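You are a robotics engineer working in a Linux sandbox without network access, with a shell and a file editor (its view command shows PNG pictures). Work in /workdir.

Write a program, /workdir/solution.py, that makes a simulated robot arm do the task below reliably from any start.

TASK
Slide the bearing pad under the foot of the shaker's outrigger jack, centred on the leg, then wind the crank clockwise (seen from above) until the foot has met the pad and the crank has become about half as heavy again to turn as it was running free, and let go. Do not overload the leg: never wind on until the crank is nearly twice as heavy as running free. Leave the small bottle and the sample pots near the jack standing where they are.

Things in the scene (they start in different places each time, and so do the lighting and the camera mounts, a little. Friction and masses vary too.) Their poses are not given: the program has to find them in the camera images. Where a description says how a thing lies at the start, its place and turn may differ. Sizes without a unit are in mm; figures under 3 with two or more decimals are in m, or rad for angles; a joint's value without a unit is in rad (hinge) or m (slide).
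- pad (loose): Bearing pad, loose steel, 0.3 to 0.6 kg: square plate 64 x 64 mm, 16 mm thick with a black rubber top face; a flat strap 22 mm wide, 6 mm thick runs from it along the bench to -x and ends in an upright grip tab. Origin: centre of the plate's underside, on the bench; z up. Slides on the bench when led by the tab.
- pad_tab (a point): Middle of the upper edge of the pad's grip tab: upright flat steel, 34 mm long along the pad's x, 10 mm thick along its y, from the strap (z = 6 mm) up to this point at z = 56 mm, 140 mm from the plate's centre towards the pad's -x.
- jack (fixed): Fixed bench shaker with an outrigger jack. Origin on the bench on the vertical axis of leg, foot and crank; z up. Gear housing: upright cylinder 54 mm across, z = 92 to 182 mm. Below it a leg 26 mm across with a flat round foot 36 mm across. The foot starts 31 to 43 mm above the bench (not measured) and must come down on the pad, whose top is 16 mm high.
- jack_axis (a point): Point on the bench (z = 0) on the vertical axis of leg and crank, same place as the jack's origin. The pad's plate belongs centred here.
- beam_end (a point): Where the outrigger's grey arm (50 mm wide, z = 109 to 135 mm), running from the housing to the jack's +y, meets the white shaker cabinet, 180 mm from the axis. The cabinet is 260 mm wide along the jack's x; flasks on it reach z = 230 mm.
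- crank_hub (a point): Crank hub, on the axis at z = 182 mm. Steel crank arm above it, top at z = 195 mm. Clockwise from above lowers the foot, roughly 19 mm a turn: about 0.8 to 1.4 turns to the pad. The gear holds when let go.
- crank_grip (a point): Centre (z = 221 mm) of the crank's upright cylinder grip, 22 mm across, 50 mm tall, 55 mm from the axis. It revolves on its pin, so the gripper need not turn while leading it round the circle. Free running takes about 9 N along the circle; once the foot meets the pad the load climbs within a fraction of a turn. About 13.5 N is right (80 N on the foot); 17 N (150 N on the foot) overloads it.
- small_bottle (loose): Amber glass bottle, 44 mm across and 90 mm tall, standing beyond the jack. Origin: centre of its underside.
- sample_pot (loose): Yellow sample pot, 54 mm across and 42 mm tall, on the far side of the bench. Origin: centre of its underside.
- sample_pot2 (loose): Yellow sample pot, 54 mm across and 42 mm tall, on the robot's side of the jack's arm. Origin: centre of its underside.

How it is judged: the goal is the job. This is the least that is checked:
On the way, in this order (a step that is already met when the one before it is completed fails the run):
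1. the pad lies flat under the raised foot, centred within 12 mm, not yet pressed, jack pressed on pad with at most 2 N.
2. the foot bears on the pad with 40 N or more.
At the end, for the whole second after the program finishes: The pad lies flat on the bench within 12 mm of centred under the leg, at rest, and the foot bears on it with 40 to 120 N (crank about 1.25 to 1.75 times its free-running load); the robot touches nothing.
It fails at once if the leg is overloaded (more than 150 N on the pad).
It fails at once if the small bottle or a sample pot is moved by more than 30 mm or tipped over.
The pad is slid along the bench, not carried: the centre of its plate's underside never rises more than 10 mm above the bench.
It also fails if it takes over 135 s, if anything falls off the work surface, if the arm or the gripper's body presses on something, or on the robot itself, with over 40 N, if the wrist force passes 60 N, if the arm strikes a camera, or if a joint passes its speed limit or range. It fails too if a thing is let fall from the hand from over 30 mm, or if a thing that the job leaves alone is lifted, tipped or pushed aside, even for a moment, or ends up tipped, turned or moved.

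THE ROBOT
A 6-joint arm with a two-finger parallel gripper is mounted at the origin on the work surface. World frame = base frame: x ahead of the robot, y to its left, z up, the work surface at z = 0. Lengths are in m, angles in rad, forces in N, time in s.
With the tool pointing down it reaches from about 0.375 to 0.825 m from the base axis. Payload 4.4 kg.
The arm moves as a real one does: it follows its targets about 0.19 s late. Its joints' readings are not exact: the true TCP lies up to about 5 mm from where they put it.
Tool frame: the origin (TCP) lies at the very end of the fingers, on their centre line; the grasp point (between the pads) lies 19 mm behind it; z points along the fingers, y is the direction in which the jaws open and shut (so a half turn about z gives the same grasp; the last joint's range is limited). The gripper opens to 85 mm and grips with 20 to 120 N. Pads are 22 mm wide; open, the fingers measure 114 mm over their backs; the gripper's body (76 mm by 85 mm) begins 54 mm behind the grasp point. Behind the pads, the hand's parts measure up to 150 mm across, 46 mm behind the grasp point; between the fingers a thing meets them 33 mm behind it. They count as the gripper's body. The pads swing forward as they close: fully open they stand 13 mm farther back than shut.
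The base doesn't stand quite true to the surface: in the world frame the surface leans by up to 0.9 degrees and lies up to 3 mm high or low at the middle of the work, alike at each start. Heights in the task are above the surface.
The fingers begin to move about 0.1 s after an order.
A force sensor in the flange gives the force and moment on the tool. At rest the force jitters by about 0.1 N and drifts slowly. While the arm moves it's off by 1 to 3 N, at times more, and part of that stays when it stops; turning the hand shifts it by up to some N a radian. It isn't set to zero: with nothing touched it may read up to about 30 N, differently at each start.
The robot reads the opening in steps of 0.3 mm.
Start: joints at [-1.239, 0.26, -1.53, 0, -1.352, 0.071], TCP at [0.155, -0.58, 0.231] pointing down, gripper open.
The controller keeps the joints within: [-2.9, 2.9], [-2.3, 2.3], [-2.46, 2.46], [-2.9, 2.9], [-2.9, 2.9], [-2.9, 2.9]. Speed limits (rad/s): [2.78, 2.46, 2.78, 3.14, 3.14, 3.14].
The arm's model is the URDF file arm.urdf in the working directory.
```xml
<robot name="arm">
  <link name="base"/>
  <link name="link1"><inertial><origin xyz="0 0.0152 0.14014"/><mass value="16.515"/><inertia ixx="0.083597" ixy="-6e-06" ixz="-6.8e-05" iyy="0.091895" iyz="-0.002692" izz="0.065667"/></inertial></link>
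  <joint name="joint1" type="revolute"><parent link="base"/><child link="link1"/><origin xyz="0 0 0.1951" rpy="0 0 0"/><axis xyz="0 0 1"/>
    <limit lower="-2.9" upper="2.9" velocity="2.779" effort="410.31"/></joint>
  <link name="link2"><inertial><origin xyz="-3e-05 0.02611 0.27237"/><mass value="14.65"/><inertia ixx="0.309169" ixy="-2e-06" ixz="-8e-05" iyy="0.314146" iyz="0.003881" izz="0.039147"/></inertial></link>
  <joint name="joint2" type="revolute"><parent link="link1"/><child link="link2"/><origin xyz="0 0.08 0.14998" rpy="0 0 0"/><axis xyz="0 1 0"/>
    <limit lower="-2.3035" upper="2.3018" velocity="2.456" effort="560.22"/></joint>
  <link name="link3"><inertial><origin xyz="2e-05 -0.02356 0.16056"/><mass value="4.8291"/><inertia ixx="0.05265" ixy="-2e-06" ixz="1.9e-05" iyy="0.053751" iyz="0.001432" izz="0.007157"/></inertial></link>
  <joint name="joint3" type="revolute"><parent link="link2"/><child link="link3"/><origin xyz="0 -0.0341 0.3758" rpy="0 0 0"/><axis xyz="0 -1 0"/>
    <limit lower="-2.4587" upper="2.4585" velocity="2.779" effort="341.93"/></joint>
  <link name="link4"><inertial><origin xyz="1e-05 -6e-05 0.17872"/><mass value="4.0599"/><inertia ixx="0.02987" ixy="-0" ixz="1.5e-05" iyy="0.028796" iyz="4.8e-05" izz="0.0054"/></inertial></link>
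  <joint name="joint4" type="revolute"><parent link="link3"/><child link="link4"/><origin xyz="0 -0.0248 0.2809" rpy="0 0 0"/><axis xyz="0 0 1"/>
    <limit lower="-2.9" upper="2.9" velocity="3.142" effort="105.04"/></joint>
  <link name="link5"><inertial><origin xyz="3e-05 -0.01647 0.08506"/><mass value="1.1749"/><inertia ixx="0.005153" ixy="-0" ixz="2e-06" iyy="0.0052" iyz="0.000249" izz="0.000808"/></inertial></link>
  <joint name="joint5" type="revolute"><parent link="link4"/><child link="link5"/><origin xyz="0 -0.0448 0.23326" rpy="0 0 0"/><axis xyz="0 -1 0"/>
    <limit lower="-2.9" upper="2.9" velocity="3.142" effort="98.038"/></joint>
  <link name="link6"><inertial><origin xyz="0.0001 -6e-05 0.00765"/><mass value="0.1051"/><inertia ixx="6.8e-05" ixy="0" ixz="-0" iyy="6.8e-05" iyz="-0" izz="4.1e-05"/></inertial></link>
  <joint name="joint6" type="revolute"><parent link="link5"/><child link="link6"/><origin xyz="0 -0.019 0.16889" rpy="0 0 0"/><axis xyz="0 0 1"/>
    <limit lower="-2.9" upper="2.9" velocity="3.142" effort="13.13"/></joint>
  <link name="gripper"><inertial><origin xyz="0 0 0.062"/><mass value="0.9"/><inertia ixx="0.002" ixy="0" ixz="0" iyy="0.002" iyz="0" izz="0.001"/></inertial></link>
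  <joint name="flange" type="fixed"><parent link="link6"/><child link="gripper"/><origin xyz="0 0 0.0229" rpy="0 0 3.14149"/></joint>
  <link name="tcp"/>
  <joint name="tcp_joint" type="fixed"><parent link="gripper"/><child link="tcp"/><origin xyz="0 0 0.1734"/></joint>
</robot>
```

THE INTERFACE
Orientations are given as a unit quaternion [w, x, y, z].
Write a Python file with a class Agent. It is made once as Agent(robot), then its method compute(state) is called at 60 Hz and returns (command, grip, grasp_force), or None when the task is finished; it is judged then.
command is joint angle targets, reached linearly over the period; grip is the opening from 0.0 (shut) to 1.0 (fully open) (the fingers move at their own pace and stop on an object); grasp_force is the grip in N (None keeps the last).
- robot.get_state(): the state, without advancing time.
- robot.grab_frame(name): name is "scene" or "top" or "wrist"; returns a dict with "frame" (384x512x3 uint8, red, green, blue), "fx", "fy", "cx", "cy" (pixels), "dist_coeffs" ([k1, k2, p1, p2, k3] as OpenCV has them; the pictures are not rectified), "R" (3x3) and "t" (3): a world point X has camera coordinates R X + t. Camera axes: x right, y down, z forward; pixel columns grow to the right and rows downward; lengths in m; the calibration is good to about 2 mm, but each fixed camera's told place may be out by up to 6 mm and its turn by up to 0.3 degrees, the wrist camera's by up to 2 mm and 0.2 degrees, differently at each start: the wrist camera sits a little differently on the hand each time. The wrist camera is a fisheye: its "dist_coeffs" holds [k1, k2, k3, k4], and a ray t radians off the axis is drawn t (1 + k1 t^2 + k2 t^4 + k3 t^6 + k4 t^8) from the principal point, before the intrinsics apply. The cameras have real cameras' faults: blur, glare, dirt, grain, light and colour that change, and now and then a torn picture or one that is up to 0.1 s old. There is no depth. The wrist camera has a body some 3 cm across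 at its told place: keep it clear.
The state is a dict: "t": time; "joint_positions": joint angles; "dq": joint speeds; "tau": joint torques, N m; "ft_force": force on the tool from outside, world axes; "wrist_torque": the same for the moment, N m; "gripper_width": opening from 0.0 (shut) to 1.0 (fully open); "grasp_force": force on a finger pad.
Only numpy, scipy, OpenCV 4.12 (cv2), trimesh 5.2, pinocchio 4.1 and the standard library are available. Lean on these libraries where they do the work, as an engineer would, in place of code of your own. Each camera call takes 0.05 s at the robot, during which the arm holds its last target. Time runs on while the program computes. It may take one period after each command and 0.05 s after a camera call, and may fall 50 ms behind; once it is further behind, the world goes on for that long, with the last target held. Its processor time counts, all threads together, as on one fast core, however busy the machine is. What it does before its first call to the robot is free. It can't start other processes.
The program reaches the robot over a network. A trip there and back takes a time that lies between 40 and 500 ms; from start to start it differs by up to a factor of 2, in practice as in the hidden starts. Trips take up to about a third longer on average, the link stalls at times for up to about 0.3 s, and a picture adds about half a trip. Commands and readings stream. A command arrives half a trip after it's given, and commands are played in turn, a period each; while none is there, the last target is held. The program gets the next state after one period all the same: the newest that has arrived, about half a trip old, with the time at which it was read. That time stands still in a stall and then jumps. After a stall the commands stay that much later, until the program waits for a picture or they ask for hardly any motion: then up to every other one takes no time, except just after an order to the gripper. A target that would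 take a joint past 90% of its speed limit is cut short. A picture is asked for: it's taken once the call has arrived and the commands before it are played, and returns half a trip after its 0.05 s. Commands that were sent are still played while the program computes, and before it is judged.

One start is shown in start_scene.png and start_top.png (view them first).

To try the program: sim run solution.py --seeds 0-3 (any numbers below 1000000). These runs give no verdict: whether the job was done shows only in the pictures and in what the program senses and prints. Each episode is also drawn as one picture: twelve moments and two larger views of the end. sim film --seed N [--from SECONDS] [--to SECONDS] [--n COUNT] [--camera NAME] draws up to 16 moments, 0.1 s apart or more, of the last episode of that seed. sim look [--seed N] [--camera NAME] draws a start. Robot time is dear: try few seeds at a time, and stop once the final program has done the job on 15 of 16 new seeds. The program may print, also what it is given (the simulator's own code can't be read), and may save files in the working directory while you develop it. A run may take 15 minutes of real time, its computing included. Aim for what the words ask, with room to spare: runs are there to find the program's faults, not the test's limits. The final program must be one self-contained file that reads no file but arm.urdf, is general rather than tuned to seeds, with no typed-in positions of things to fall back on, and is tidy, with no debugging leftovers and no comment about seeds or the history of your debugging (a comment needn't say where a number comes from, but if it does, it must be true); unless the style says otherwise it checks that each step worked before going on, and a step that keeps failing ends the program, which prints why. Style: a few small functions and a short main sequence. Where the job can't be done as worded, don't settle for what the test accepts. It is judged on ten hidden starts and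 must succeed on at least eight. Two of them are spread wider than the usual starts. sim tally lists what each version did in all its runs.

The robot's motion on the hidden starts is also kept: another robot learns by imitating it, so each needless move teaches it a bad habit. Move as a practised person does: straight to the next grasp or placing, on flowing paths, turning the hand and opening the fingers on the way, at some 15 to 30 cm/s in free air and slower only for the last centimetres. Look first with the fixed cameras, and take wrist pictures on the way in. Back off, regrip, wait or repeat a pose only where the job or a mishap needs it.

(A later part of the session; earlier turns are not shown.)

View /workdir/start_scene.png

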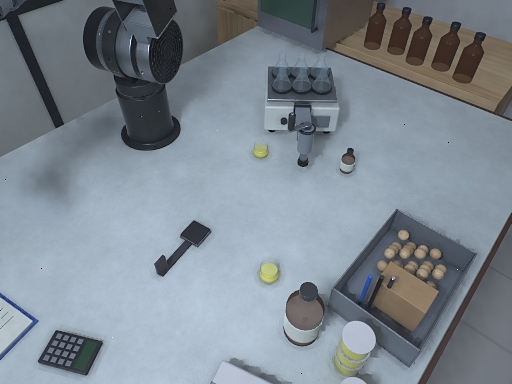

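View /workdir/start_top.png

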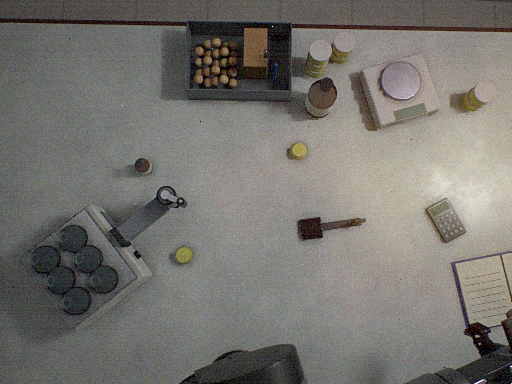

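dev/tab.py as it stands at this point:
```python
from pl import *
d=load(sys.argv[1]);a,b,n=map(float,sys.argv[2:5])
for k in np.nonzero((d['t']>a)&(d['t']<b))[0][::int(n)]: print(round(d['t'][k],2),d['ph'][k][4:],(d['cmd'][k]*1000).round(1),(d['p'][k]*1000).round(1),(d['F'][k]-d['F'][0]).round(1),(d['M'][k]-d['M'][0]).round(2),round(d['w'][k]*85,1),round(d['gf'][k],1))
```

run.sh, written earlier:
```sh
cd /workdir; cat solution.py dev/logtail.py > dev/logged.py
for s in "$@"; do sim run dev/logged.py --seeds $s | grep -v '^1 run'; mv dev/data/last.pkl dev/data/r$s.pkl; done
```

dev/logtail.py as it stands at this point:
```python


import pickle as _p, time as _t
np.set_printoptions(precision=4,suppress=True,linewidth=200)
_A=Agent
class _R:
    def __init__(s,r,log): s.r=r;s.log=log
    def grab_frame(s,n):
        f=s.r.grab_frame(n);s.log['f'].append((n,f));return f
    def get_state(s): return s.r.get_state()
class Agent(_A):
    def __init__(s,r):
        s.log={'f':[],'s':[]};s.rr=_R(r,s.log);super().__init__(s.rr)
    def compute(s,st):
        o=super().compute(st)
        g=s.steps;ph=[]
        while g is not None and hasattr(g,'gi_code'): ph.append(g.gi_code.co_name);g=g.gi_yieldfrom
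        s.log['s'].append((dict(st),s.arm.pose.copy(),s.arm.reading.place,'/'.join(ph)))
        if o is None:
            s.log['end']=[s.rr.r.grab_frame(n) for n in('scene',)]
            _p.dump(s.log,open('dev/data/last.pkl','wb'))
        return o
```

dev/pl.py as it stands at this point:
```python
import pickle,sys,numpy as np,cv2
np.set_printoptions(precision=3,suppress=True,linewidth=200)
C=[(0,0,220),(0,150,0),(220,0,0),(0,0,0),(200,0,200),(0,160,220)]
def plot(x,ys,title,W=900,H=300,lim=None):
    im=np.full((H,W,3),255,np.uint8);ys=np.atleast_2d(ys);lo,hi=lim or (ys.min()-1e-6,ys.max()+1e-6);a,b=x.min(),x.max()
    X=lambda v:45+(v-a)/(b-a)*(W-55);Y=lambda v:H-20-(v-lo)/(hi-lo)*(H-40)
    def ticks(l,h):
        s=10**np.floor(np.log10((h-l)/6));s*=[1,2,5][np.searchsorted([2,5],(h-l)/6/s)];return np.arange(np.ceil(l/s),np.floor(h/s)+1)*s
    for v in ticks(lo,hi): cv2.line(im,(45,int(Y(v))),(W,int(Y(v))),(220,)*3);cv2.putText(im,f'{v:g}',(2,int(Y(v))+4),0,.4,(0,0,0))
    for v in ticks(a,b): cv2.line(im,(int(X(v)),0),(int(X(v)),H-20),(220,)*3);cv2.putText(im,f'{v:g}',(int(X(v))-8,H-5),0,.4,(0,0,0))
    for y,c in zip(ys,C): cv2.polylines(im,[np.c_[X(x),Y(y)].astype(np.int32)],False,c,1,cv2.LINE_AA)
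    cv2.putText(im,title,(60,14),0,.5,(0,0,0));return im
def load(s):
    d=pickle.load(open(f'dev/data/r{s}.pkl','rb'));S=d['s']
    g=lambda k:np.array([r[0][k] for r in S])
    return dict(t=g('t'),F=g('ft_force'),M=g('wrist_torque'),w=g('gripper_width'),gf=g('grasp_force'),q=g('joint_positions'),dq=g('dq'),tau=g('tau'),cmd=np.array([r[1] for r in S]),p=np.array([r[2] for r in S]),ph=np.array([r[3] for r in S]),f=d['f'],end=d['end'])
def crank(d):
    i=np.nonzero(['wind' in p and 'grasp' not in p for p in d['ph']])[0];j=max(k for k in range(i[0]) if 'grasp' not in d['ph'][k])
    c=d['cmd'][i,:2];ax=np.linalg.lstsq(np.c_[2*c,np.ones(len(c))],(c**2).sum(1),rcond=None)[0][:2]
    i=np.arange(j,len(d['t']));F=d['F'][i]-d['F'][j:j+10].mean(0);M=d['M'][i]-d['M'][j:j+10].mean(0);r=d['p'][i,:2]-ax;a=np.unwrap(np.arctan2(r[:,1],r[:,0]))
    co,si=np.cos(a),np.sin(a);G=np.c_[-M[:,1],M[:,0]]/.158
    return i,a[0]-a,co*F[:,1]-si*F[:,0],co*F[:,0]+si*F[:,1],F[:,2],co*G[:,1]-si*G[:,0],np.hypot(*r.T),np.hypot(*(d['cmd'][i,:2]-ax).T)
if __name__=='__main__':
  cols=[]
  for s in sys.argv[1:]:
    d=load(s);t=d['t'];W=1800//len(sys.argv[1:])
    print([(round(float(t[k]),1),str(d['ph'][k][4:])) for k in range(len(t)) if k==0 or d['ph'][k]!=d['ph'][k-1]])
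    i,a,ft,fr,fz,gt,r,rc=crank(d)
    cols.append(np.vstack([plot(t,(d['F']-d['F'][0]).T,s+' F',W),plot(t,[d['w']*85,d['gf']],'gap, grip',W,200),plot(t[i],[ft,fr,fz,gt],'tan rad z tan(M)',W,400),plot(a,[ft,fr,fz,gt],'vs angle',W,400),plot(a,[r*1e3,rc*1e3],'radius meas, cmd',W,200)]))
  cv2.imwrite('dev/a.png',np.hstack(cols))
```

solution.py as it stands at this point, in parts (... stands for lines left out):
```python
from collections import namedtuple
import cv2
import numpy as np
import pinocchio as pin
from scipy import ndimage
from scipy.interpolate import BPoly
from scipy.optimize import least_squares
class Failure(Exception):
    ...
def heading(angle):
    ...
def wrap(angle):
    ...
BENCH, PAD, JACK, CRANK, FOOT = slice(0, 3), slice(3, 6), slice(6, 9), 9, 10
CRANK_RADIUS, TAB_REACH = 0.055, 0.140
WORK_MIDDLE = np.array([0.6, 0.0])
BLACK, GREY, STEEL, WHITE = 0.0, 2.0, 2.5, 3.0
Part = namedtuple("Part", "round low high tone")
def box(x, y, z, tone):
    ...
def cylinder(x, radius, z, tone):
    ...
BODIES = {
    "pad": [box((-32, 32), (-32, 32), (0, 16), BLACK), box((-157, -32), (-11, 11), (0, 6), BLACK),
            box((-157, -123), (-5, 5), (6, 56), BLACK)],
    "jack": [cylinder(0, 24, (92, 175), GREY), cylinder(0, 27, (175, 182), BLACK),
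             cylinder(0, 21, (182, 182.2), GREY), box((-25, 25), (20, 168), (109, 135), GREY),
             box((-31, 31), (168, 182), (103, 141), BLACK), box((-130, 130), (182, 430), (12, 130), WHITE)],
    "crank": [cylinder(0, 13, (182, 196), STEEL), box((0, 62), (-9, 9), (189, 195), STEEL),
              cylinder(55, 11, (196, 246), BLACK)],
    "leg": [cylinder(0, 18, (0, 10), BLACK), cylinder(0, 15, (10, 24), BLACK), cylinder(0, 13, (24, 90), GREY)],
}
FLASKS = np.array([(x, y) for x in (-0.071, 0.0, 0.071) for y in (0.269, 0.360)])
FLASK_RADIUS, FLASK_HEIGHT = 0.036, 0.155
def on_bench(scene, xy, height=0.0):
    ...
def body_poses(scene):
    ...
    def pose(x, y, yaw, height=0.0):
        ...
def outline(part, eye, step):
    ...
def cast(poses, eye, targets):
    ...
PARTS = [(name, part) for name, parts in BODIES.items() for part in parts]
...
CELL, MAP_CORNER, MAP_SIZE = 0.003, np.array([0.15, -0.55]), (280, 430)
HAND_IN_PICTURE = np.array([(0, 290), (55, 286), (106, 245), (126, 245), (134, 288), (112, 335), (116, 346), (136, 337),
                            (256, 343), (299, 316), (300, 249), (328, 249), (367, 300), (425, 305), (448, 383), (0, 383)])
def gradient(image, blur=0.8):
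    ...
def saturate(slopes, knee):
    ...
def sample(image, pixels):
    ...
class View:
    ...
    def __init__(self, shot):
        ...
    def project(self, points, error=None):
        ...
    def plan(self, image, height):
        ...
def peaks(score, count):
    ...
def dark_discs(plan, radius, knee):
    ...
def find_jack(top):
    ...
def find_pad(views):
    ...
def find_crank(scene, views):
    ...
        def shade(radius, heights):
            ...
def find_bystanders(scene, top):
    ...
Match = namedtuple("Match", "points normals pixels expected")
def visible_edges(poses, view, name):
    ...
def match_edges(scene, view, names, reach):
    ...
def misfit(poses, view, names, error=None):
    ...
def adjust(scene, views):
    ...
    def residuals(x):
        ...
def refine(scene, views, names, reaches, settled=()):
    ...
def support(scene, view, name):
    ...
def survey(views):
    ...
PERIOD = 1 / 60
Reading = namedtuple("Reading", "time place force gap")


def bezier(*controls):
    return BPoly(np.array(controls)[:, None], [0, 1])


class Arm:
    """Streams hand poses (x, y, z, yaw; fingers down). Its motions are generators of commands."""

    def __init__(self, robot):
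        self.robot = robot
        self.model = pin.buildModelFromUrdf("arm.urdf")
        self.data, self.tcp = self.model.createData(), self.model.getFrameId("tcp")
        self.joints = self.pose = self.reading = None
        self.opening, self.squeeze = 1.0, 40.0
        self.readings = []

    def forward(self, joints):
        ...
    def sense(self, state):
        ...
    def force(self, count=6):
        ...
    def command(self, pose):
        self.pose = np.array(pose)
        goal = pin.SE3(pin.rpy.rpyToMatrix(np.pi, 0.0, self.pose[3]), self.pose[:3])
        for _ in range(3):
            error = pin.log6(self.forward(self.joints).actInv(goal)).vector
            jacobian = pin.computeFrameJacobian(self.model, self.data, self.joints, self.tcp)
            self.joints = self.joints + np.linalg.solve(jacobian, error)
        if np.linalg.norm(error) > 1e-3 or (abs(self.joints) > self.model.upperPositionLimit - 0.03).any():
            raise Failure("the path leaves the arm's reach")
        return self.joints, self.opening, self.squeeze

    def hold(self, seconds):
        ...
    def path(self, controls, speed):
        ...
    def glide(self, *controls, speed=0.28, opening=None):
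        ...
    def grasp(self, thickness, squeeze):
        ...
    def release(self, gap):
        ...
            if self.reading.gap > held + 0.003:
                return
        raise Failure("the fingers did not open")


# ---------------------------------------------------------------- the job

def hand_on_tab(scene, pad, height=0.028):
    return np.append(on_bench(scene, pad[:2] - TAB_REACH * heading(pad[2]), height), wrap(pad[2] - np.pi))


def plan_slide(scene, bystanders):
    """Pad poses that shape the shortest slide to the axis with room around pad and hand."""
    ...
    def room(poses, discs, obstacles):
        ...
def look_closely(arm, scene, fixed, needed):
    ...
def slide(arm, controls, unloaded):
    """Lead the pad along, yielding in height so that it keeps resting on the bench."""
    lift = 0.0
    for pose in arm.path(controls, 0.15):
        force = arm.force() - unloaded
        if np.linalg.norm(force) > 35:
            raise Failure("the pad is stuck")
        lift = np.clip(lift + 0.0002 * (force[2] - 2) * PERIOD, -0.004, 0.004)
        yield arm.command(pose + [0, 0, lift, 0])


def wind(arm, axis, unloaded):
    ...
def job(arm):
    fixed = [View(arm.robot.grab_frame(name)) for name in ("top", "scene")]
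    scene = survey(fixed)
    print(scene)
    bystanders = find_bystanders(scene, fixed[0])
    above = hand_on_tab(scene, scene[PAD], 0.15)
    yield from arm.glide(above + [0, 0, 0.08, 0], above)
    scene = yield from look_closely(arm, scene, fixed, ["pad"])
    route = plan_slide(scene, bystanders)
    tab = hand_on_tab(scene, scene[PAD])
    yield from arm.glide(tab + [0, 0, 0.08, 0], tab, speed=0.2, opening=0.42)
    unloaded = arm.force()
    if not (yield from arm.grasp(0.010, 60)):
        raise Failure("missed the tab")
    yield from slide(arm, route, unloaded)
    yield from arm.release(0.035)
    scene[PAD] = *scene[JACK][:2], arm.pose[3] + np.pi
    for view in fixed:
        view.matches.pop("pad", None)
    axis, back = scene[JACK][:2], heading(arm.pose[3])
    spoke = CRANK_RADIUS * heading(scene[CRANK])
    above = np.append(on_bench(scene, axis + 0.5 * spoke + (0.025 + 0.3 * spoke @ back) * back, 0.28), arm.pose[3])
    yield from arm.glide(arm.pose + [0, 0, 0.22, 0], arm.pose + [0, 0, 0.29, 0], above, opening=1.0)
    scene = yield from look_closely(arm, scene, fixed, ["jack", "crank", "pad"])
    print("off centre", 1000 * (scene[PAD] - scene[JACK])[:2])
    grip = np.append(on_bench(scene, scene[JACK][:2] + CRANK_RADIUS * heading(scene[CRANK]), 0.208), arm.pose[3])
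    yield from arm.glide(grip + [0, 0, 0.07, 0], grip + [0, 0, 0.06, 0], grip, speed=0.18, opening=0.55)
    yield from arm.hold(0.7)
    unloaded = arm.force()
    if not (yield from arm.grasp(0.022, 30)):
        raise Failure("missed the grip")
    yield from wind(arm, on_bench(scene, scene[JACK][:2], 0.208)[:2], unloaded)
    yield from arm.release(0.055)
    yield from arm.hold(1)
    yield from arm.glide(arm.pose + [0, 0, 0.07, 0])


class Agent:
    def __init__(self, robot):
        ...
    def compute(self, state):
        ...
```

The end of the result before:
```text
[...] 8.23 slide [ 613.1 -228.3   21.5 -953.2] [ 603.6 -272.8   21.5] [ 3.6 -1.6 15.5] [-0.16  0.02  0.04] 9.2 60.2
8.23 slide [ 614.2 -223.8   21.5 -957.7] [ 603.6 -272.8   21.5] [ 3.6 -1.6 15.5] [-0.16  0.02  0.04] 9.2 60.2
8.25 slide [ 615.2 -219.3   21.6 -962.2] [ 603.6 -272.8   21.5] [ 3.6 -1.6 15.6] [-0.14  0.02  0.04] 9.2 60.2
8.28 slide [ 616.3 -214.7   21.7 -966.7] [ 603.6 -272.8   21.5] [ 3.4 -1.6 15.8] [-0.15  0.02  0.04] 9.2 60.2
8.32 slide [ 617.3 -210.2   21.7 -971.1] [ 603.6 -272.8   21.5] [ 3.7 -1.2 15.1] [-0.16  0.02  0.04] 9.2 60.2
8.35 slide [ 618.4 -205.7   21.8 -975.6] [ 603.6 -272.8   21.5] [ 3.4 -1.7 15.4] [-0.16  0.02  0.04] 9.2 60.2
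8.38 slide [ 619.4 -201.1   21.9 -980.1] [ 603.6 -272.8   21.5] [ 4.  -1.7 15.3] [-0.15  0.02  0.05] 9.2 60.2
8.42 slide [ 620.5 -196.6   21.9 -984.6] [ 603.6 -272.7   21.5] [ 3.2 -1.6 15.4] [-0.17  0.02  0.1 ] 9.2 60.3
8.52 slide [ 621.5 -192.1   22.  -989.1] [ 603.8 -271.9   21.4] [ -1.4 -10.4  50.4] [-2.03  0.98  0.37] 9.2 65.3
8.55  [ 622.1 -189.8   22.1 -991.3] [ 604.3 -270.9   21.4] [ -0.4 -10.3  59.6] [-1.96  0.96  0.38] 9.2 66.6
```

```bash
cd /workdir; sed -i "s/'\/'.join(ph)))/'\/'.join(ph),s.arm.joints.copy()))/" dev/logtail.py; sed -i "s/f=d\['f'\],end/qc=np.array([r[-1] for r in S]),f=d['f'],end/" dev/pl.py
cat > dev/idjob.py <<'E'

def circle(arm,c,w,n):
    a=0;r=0
    while a<n or r>0:
        r+=np.clip((w if a<n else 0)-r,-.03,.03);a+=r*PERIOD
        yield arm.command([*(c+.055*heading(-a)),*arm.pose[2:]])
def job(arm):
    yield from arm.glide(np.array([.625,0.0,.33,-1.5]))
    yield from arm.hold(1)
    yield from circle(arm,np.array([.57,0]),1.2,5.88)
    yield from arm.glide(np.array([.625,0.0,.33,-1.5]))
    yield from circle(arm,np.array([.57,0]),.5,8)
    yield from arm.hold(1.5)
E
cat solution.py dev/idjob.py dev/logtail.py > dev/id.py; sim run dev/id.py --seeds 12; mv dev/data/last.pkl dev/data/rid.pkl
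cat > dev/idp.py <<'E'
from pl import *
d=load('id');t=d['t'];i=t>4.3;t=t[i]
r=d['p'][i,:2]-[.57,0]
F=d['F'][i]-d['F'][i][:20].mean(0);M=d['M'][i]-d['M'][i][:20].mean(0)
cv2.imwrite('dev/a.png',np.vstack([plot(t,[np.hypot(*r.T)*1e3-55,d['p'][i,2]*1e3-330],'r,z',1800),plot(t,d['dq'][i].T,'dq',1800,400),plot(t,F.T,'F',1800),plot(t,[-M[:,1]/.158,M[:,0]/.158],'M as F',1800),plot(t,(d['tau'][i]-d['tau'][i][0]).T,'tau',1800)]))
print((d['q']-d['qc'])[[np.argmax(i)+10,-1]]*1000)
E
python dev/idp.py
```

View /workdir/dev/a.png

```text
seed 12: ran (30.6 s)
  peaks (forces smoothed over 0.04 s; joint_speed as a share of its limit): {'wrist_N': 1.06, 'joint_speed': 0.2}
seed 12 drawn, picture: /workdir/pics/film_20_12.png
1 run
[[ 5.252  0.552  0.03   0.065  0.017  5.282]
 [ 0.034 -0.326 -1.063  0.258 -0.036 -0.038]]
```

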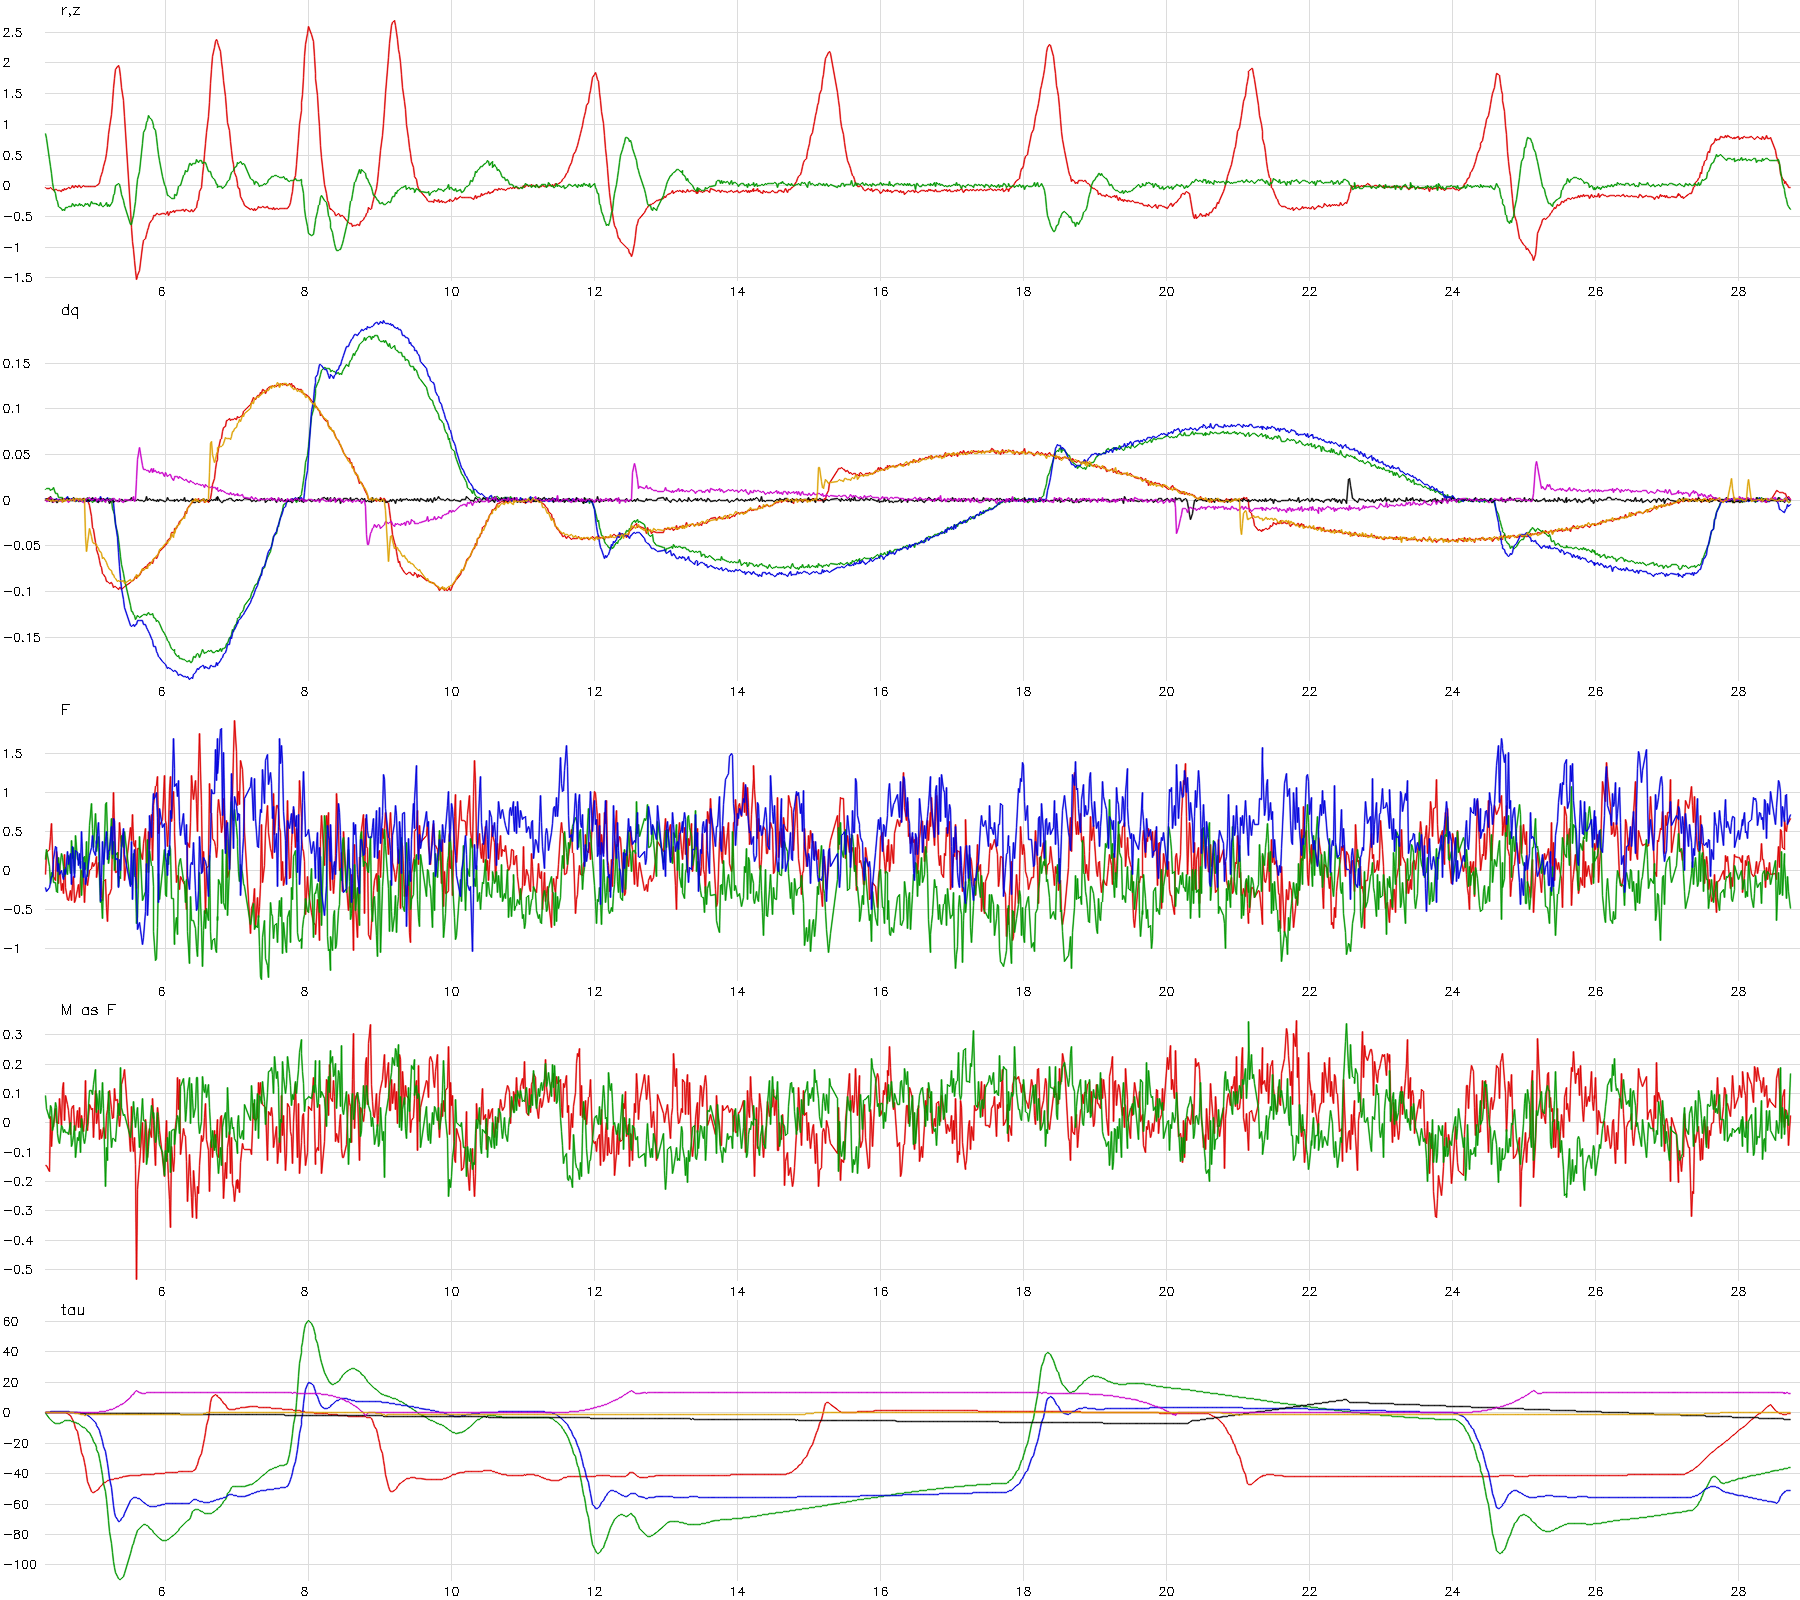

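```bash
cd /workdir; cat > dev/idf.py <<'E'
from pl import *
from scipy.interpolate import CubicSpline
from scipy.integrate import cumulative_trapezoid as ct
np.set_printoptions(precision=5)
d=load('id');t,u=np.unique(d['t'],return_index=True);q=d['q'][u];tau=d['tau'][u];dq=d['dq'][u]
k=np.arange(len(d['qc']))/60;S=CubicSpline(k,d['qc'])
for j,ref,a,b in [(0,1,14.4,16),(0,1,20.3,22),(0,1,6.2,7.2),(1,0,17.5,19.3),(1,0,23.8,25.6),(2,0,17.5,19.3),(2,0,23.8,25.6),(4,0,23.8,25.6),(4,1,19.3,20.6),(5,1,14.4,16)]:
    i=(t>a)&(t<b);T=t[i];o0=np.mean(k[u][i]-T)
    o=min(np.arange(o0-1.2,o0,.002),key=lambda o:np.abs(S(T+o)[:,ref]-q[i,ref]).mean())
    e=S(T+o)[:,j]-q[i,j];de=S(T+o,1)[:,j]-dq[i,j]
    A=np.c_[e,ct(e,T,initial=0),de,np.ones(len(T))];x=np.linalg.lstsq(A,tau[i,j],rcond=None)[0]
    print(j,round(o0-o,2),x[:3].round(),'Ti',round(x[0]/x[1],3),'res',(A@x-tau[i,j]).std().round(2),'area',A[-1,1].round(5),'peak',abs(e).max().round(4),'dtau',(tau[i,j][-1]-tau[i,j][0]).round(1))
E
python dev/idf.py
```

```text
0 0.51 [ 5862. 26197.   538.] Ti 0.224 res 0.71 area 0.00155 peak 0.0041 dtau 41.8
0 0.51 [ 5823. 25316.   494.] Ti 0.23 res 0.75 area -0.00156 peak 0.0041 dtau -41.5
0 0.5 [ 6951. 28104.   499.] Ti 0.247 res 1.38 area 0.00121 peak 0.0046 dtau 42.7
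1 0.51 [ 8115. 35544.   686.] Ti 0.228 res 1.19 area 0.00183 peak 0.0055 dtau 66.1
1 0.51 [ 8006. 35770.   719.] Ti 0.224 res 1.25 area -0.00189 peak 0.0055 dtau -69.0
2 0.51 [ 4882. 21852.   315.] Ti 0.223 res 0.75 area 0.00241 peak 0.0066 dtau 55.4
2 0.51 [ 4809. 22331.   329.] Ti 0.215 res 0.87 area -0.00233 peak 0.0066 dtau -55.4
4 0.51 [1426. 5698.   30.] Ti 0.25 res 0.07 area 0.00214 peak 0.0041 dtau 13.0
4 0.51 [1394. 5674.   28.] Ti 0.246 res 0.05 area -0.00198 peak 0.0034 dtau -10.5
5 0.51 [ 403. 1955.    5.] Ti 0.206 res 0.03 area 0.00064 peak 0.0023 dtau 1.4
```

```bash
cd /workdir; python - <<'E'
s=open('solution.py').read()
s=s.replace('''class Arm:''','''class FrictionLead:
    """Brief offsets to the joint targets that carry each servo through its friction when it reverses."""

    STICKING = np.array([0.75, 0.9, 1.15, 1.0, 1.0, 0.3]) / 1000  # integrated error that breaks a joint free, rad s
    INTEGRAL_TIME, DAMPING_TIME = 0.23, 0.06

    def __init__(self):
        self.direction, self.given, self.offset = np.zeros((3, 6))

    def __call__(self, step):
        self.direction = np.clip(self.direction + step / 4e-5, -1, 1)
        wanted = (self.STICKING * self.direction - self.given) / self.INTEGRAL_TIME
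        self.offset += (wanted - self.offset) * PERIOD / self.DAMPING_TIME
        self.given += self.offset * PERIOD
        return self.offset


class Arm:''')
s=s.replace("        self.readings = []\n","        self.readings = []\n        self.lead = FrictionLead()\n")
s=s.replace("        self.pose = np.array(pose)\n","        self.pose, before = np.array(pose), self.joints\n")
s=s.replace("return self.joints, self.opening","return self.joints + self.lead(self.joints - before), self.opening")
a=s.index("    lift = 0.0\n");b=s.index("def wind")
s=s[:a]+'''    poses = np.vstack([np.tile(arm.pose, (8, 1)), arm.path(controls, 0.15)])
    for i, pose in enumerate(poses):
        if np.linalg.norm(arm.force() - unloaded) > 40:
            raise Failure("the pad is stuck")
        yield arm.command(pose + [0, 0, 0.003 * np.sin(np.pi / 2 * min(1, i / 18)) ** 2, 0])


'''+s[b:]
s=s.replace("grasp(0.010, 60)","grasp(0.010, 20)").replace("height=0.028","height=0.040").replace("grasp(0.022, 30)","grasp(0.022, 25)").replace("0.208","0.218")
open('solution.py','w').write(s)
E
bash dev/run.sh 4; python dev/tab.py 4 7.2 11 6; python dev/pl.py 4
```

```text
seed 4: ran (42.33 s, 0.66 s of it while the program computed)
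  peaks (forces smoothed over 0.04 s; joint_speed as a share of its limit): {'wrist_N': 37.68, 'joint_speed': 0.19}
  printed:
    [-0.0049 -0.004  -0.0028  0.516  -0.16    2.233   0.5695  0.0032 -0.3727 -2.5159  0.0344]
    look [-0.0089 -0.0103 -0.0054  0.5169 -0.1623  2.2321  0.5693  0.0009 -0.3742 -2.5131  0.0338] [ 0.3172  0.6854  0.2451 -0.0535 -0.1779  0.391 ] [np.float64(0.7792792792792793), 0.0, 0.0, 0.0]
    slide -0.15000000000000002 0.0 0.028948186367760757
    look [-0.0049 -0.0034 -0.0046  0.5715 -0.0055  2.0773  0.5742 -0.0055 -0.3586 -2.5215  0.0343] [-0.2706  0.1197 -0.7853 -0.0506 -0.4604 -0.215 ] [np.float64(0.631578947368421), np.float64(0.7702127659574468), np.float64(0.7878787878787878), 0.0]
    off centre [-2.6803 -0.0049]
seed 4 drawn, picture: /workdir/pics/film_21_4.png
7.21 grasp [ 603.3 -272.6   32.6 -909.5] [ 602.8 -272.4   38.2] [ 2.2 -1.7 -0. ] [-0.02 -0.07 -0.07] 35.7 0.0
7.3 grasp [ 603.3 -272.6   32.6 -909.5] [ 603.1 -272.6   35.3] [ 3.2 -1.3  0.4] [-0.02 -0.08 -0.06] 35.7 0.0
7.33 grasp [ 603.3 -272.6   32.6 -909.5] [ 603.2 -272.6   34.7] [ 2.9 -1.   0.3] [-0.02 -0.09 -0.08] 35.7 0.0
7.43 grasp [ 603.3 -272.6   32.6 -909.5] [ 603.6 -272.7   34. ] [ 2.3 -0.8  0. ] [-0.01 -0.07 -0.07] 35.7 0.0
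7.65 grasp [ 603.3 -272.6   32.6 -909.5] [ 603.9 -272.9   34. ] [ 1.9 -0.8  4.2] [-0.21  0.29  0.07] 9.5 24.7
7.74 slide [ 603.3 -272.6   32.6 -909.5] [ 603.9 -272.9   34. ] [ 1.8 -0.2  8.7] [0.08 0.18 0.04] 9.5 25.2
7.84 slide [ 603.3 -272.6   33.6 -909.5] [ 603.9 -273.    34. ] [ 2.  -0.1  8.9] [0.07 0.17 0.04] 9.5 25.2
7.95 slide [ 603.4 -272.    35.  -910. ] [ 603.9 -272.9   34. ] [1.9 0.1 8.7] [0.08 0.17 0.04] 9.5 25.2
8.07 slide [ 604.1 -268.9   35.5 -913.1] [ 604. -273.   34.] [ 1.7 -0.2  8.8] [0.07 0.17 0.03] 9.5 25.2
8.18 slide [ 605.8 -261.7   35.5 -920.2] [ 604. -273.   34.] [ 1.4 -0.1  8.9] [0.07 0.16 0.06] 9.5 25.2
8.23 slide [ 608.3 -250.7   35.4 -931.1] [ 603.9 -273.    34. ] [ 1.8 -0.2  8.8] [0.07 0.16 0.03] 9.5 25.2
8.31 slide [ 611.4 -237.5   35.3 -944.2] [ 603.9 -273.    34. ] [ 1.9 -0.3  8.9] [0.08 0.17 0.05] 9.5 25.2
8.41 slide [ 614.5 -223.9   35.2 -957.6] [ 603.9 -272.9   34. ] [ 1.7 -0.1  9. ] [0.07 0.16 0.04] 9.5 25.2
8.57 slide [ 617.6 -210.3   35.1 -971. ] [ 603.9 -273.    34. ] [ 1.9 -0.   8.8] [0.07 0.17 0.04] 9.5 25.2
8.61 slide [ 620.8 -196.8   35.  -984.5] [ 603.9 -273.    34. ] [ 1.8 -1.7  8.3] [-0.19  0.17  0.08] 9.5 25.2
8.68 slide [ 623.9 -183.2   34.9 -997.9] [ 603.9 -272.3   33.9] [ 4.4 -9.  33.1] [-1.63 -0.13  0.16] 9.5 29.8
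8.78 slide [  627.   -169.6    34.8 -1011.3] [ 604.4 -268.8   33.8] [ 2.5 -7.5 37.1] [-1.41  0.2   0.19] 9.5 30.1
8.97 slide [  630.1  -156.5    34.7 -1024.3] [ 607.6 -256.2   33.7] [ 2.9 -8.  36. ] [-1.43  0.35  0.23] 9.5 30.4
9.04 slide [  632.8  -144.8    34.6 -1035.9] [ 609.5 -247.8   33.6] [ 0.6 -8.2 35.6] [-1.41  0.29  0.21] 9.5 29.9
9.14 slide [  635.   -135.3    34.5 -1045.3] [ 612.3 -234.9   33.4] [ 2.2 -8.2 33.6] [-1.33  0.24  0.19] 9.5 29.2
9.26 slide [  636.6  -128.2    34.4 -1052.3] [ 615.8 -219.2   33.2] [ 1.8 -7.5 29.9] [-1.28  0.22  0.17] 9.5 28.6
9.36 slide [  637.6  -123.8    34.4 -1056.6] [ 618.9 -205.6   33.1] [ 1.9 -6.5 29.6] [-1.22  0.19  0.14] 9.5 28.3
9.47 slide [  638.1  -121.7    34.4 -1058.8] [ 622.  -191.9   32.9] [ 2.  -6.3 28.4] [-1.23  0.16  0.15] 9.5 28.2
9.57 slide [  638.3  -121.     34.4 -1059.4] [ 625.  -179.4   32.7] [ 0.8 -7.3 28.8] [-1.25  0.16  0.15] 9.5 28.1
9.67 release [  638.3  -121.     34.4 -1059.5] [ 627.9 -166.6   32.5] [ 1.8 -6.  29.2] [-1.21  0.13  0.13] 9.5 28.1
9.77 release [  638.3  -121.     34.4 -1059.5] [ 630.9 -154.7   32.4] [ 0.8 -5.2 22.8] [-1.06  0.14  0.11] 9.5 27.2
9.87 release [  638.3  -121.     34.4 -1059.5] [ 633.2 -144.4   32.3] [ 0.5 -4.2 10.3] [-0.72  0.1   0.07] 9.5 25.3
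9.98 release [  638.3  -121.     34.4 -1059.5] [ 635.2 -135.4   32.3] [ 1.6 -2.9 -0.2] [-0.35 -0.02  0.01] 9.5 23.7
10.08 release [  638.3  -121.     34.4 -1059.5] [ 636.4 -129.6   32.3] [ 0.6 -0.6 -2.9] [-0.24 -0.07 -0.01] 9.5 23.4
10.17 release [  638.3  -121.     34.4 -1059.5] [ 637.  -126.2   32.3] [ 1.3 -1.3 -2.5] [-0.24 -0.08 -0.01] 9.5 23.4
10.27 release [  638.3  -121.     34.4 -1059.5] [ 637.4 -123.9   32.2] [ 1.  -0.9 -3.1] [-0.26 -0.07 -0.03] 9.5 23.3
10.34 glide [  638.3  -121.     34.4 -1059.5] [ 637.7 -123.1   32.3] [ 1.1 -1.3  0.3] [-0.02 -0.03 -0.05] 12.9 0.0
10.44 glide [  638.3  -121.     36.  -1059.5] [ 637.7 -122.6   32.3] [ 0.7 -1.1  0.3] [-0.02 -0.03 -0.05] 27.7 0.0
10.58 glide [  638.3  -121.     43.3 -1059.5] [ 638.4 -121.8   33.5] [ 1.2 -0.9 -0.3] [ 0.   -0.03 -0.04] 35.1 0.0
10.67 glide [  638.3  -121.     58.6 -1059.5] [ 638.9 -121.6   34.5] [ 1.1 -0.9 -0. ] [-0.02 -0.04 -0.06] 35.1 0.0
10.75 glide [  638.2  -120.9    81.  -1059.5] [ 639.3 -121.5   35.2] [ 0.9 -0.8 -0.6] [-0.01 -0.04 -0.05] 35.1 0.0
10.85 glide [  638.1  -120.8   107.1 -1059.5] [ 639.2 -121.3   35.2] [ 0.9 -0.4 -0.3] [-0.02 -0.03 -0.05] 35.1 0.0
10.96 glide [  637.9  -120.6   133.5 -1059.5] [ 638.3 -121.1   34.6] [ 1.3 -0.4  0. ] [ 0.   -0.05 -0.06] 35.1 0.0
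[(0.0, 'glide'), (4.2, 'look_closely/hold'), (4.5, 'glide'), (6.7, 'grasp'), (7.7, 'slide'), (9.6, 'release'), (10.3, 'glide'), (12.2, 'look_closely/hold'), (12.5, 'glide'), (14.6, 'hold'), (15.3, 'grasp'), (16.2, 'wind'), (35.9, 'wind/hold'), (37.3, 'release'), (38.1, 'hold'), (39.1, 'glide'), (40.0, '')]
```

View /workdir/dev/a.png

View /workdir/pics/film_21_4.png

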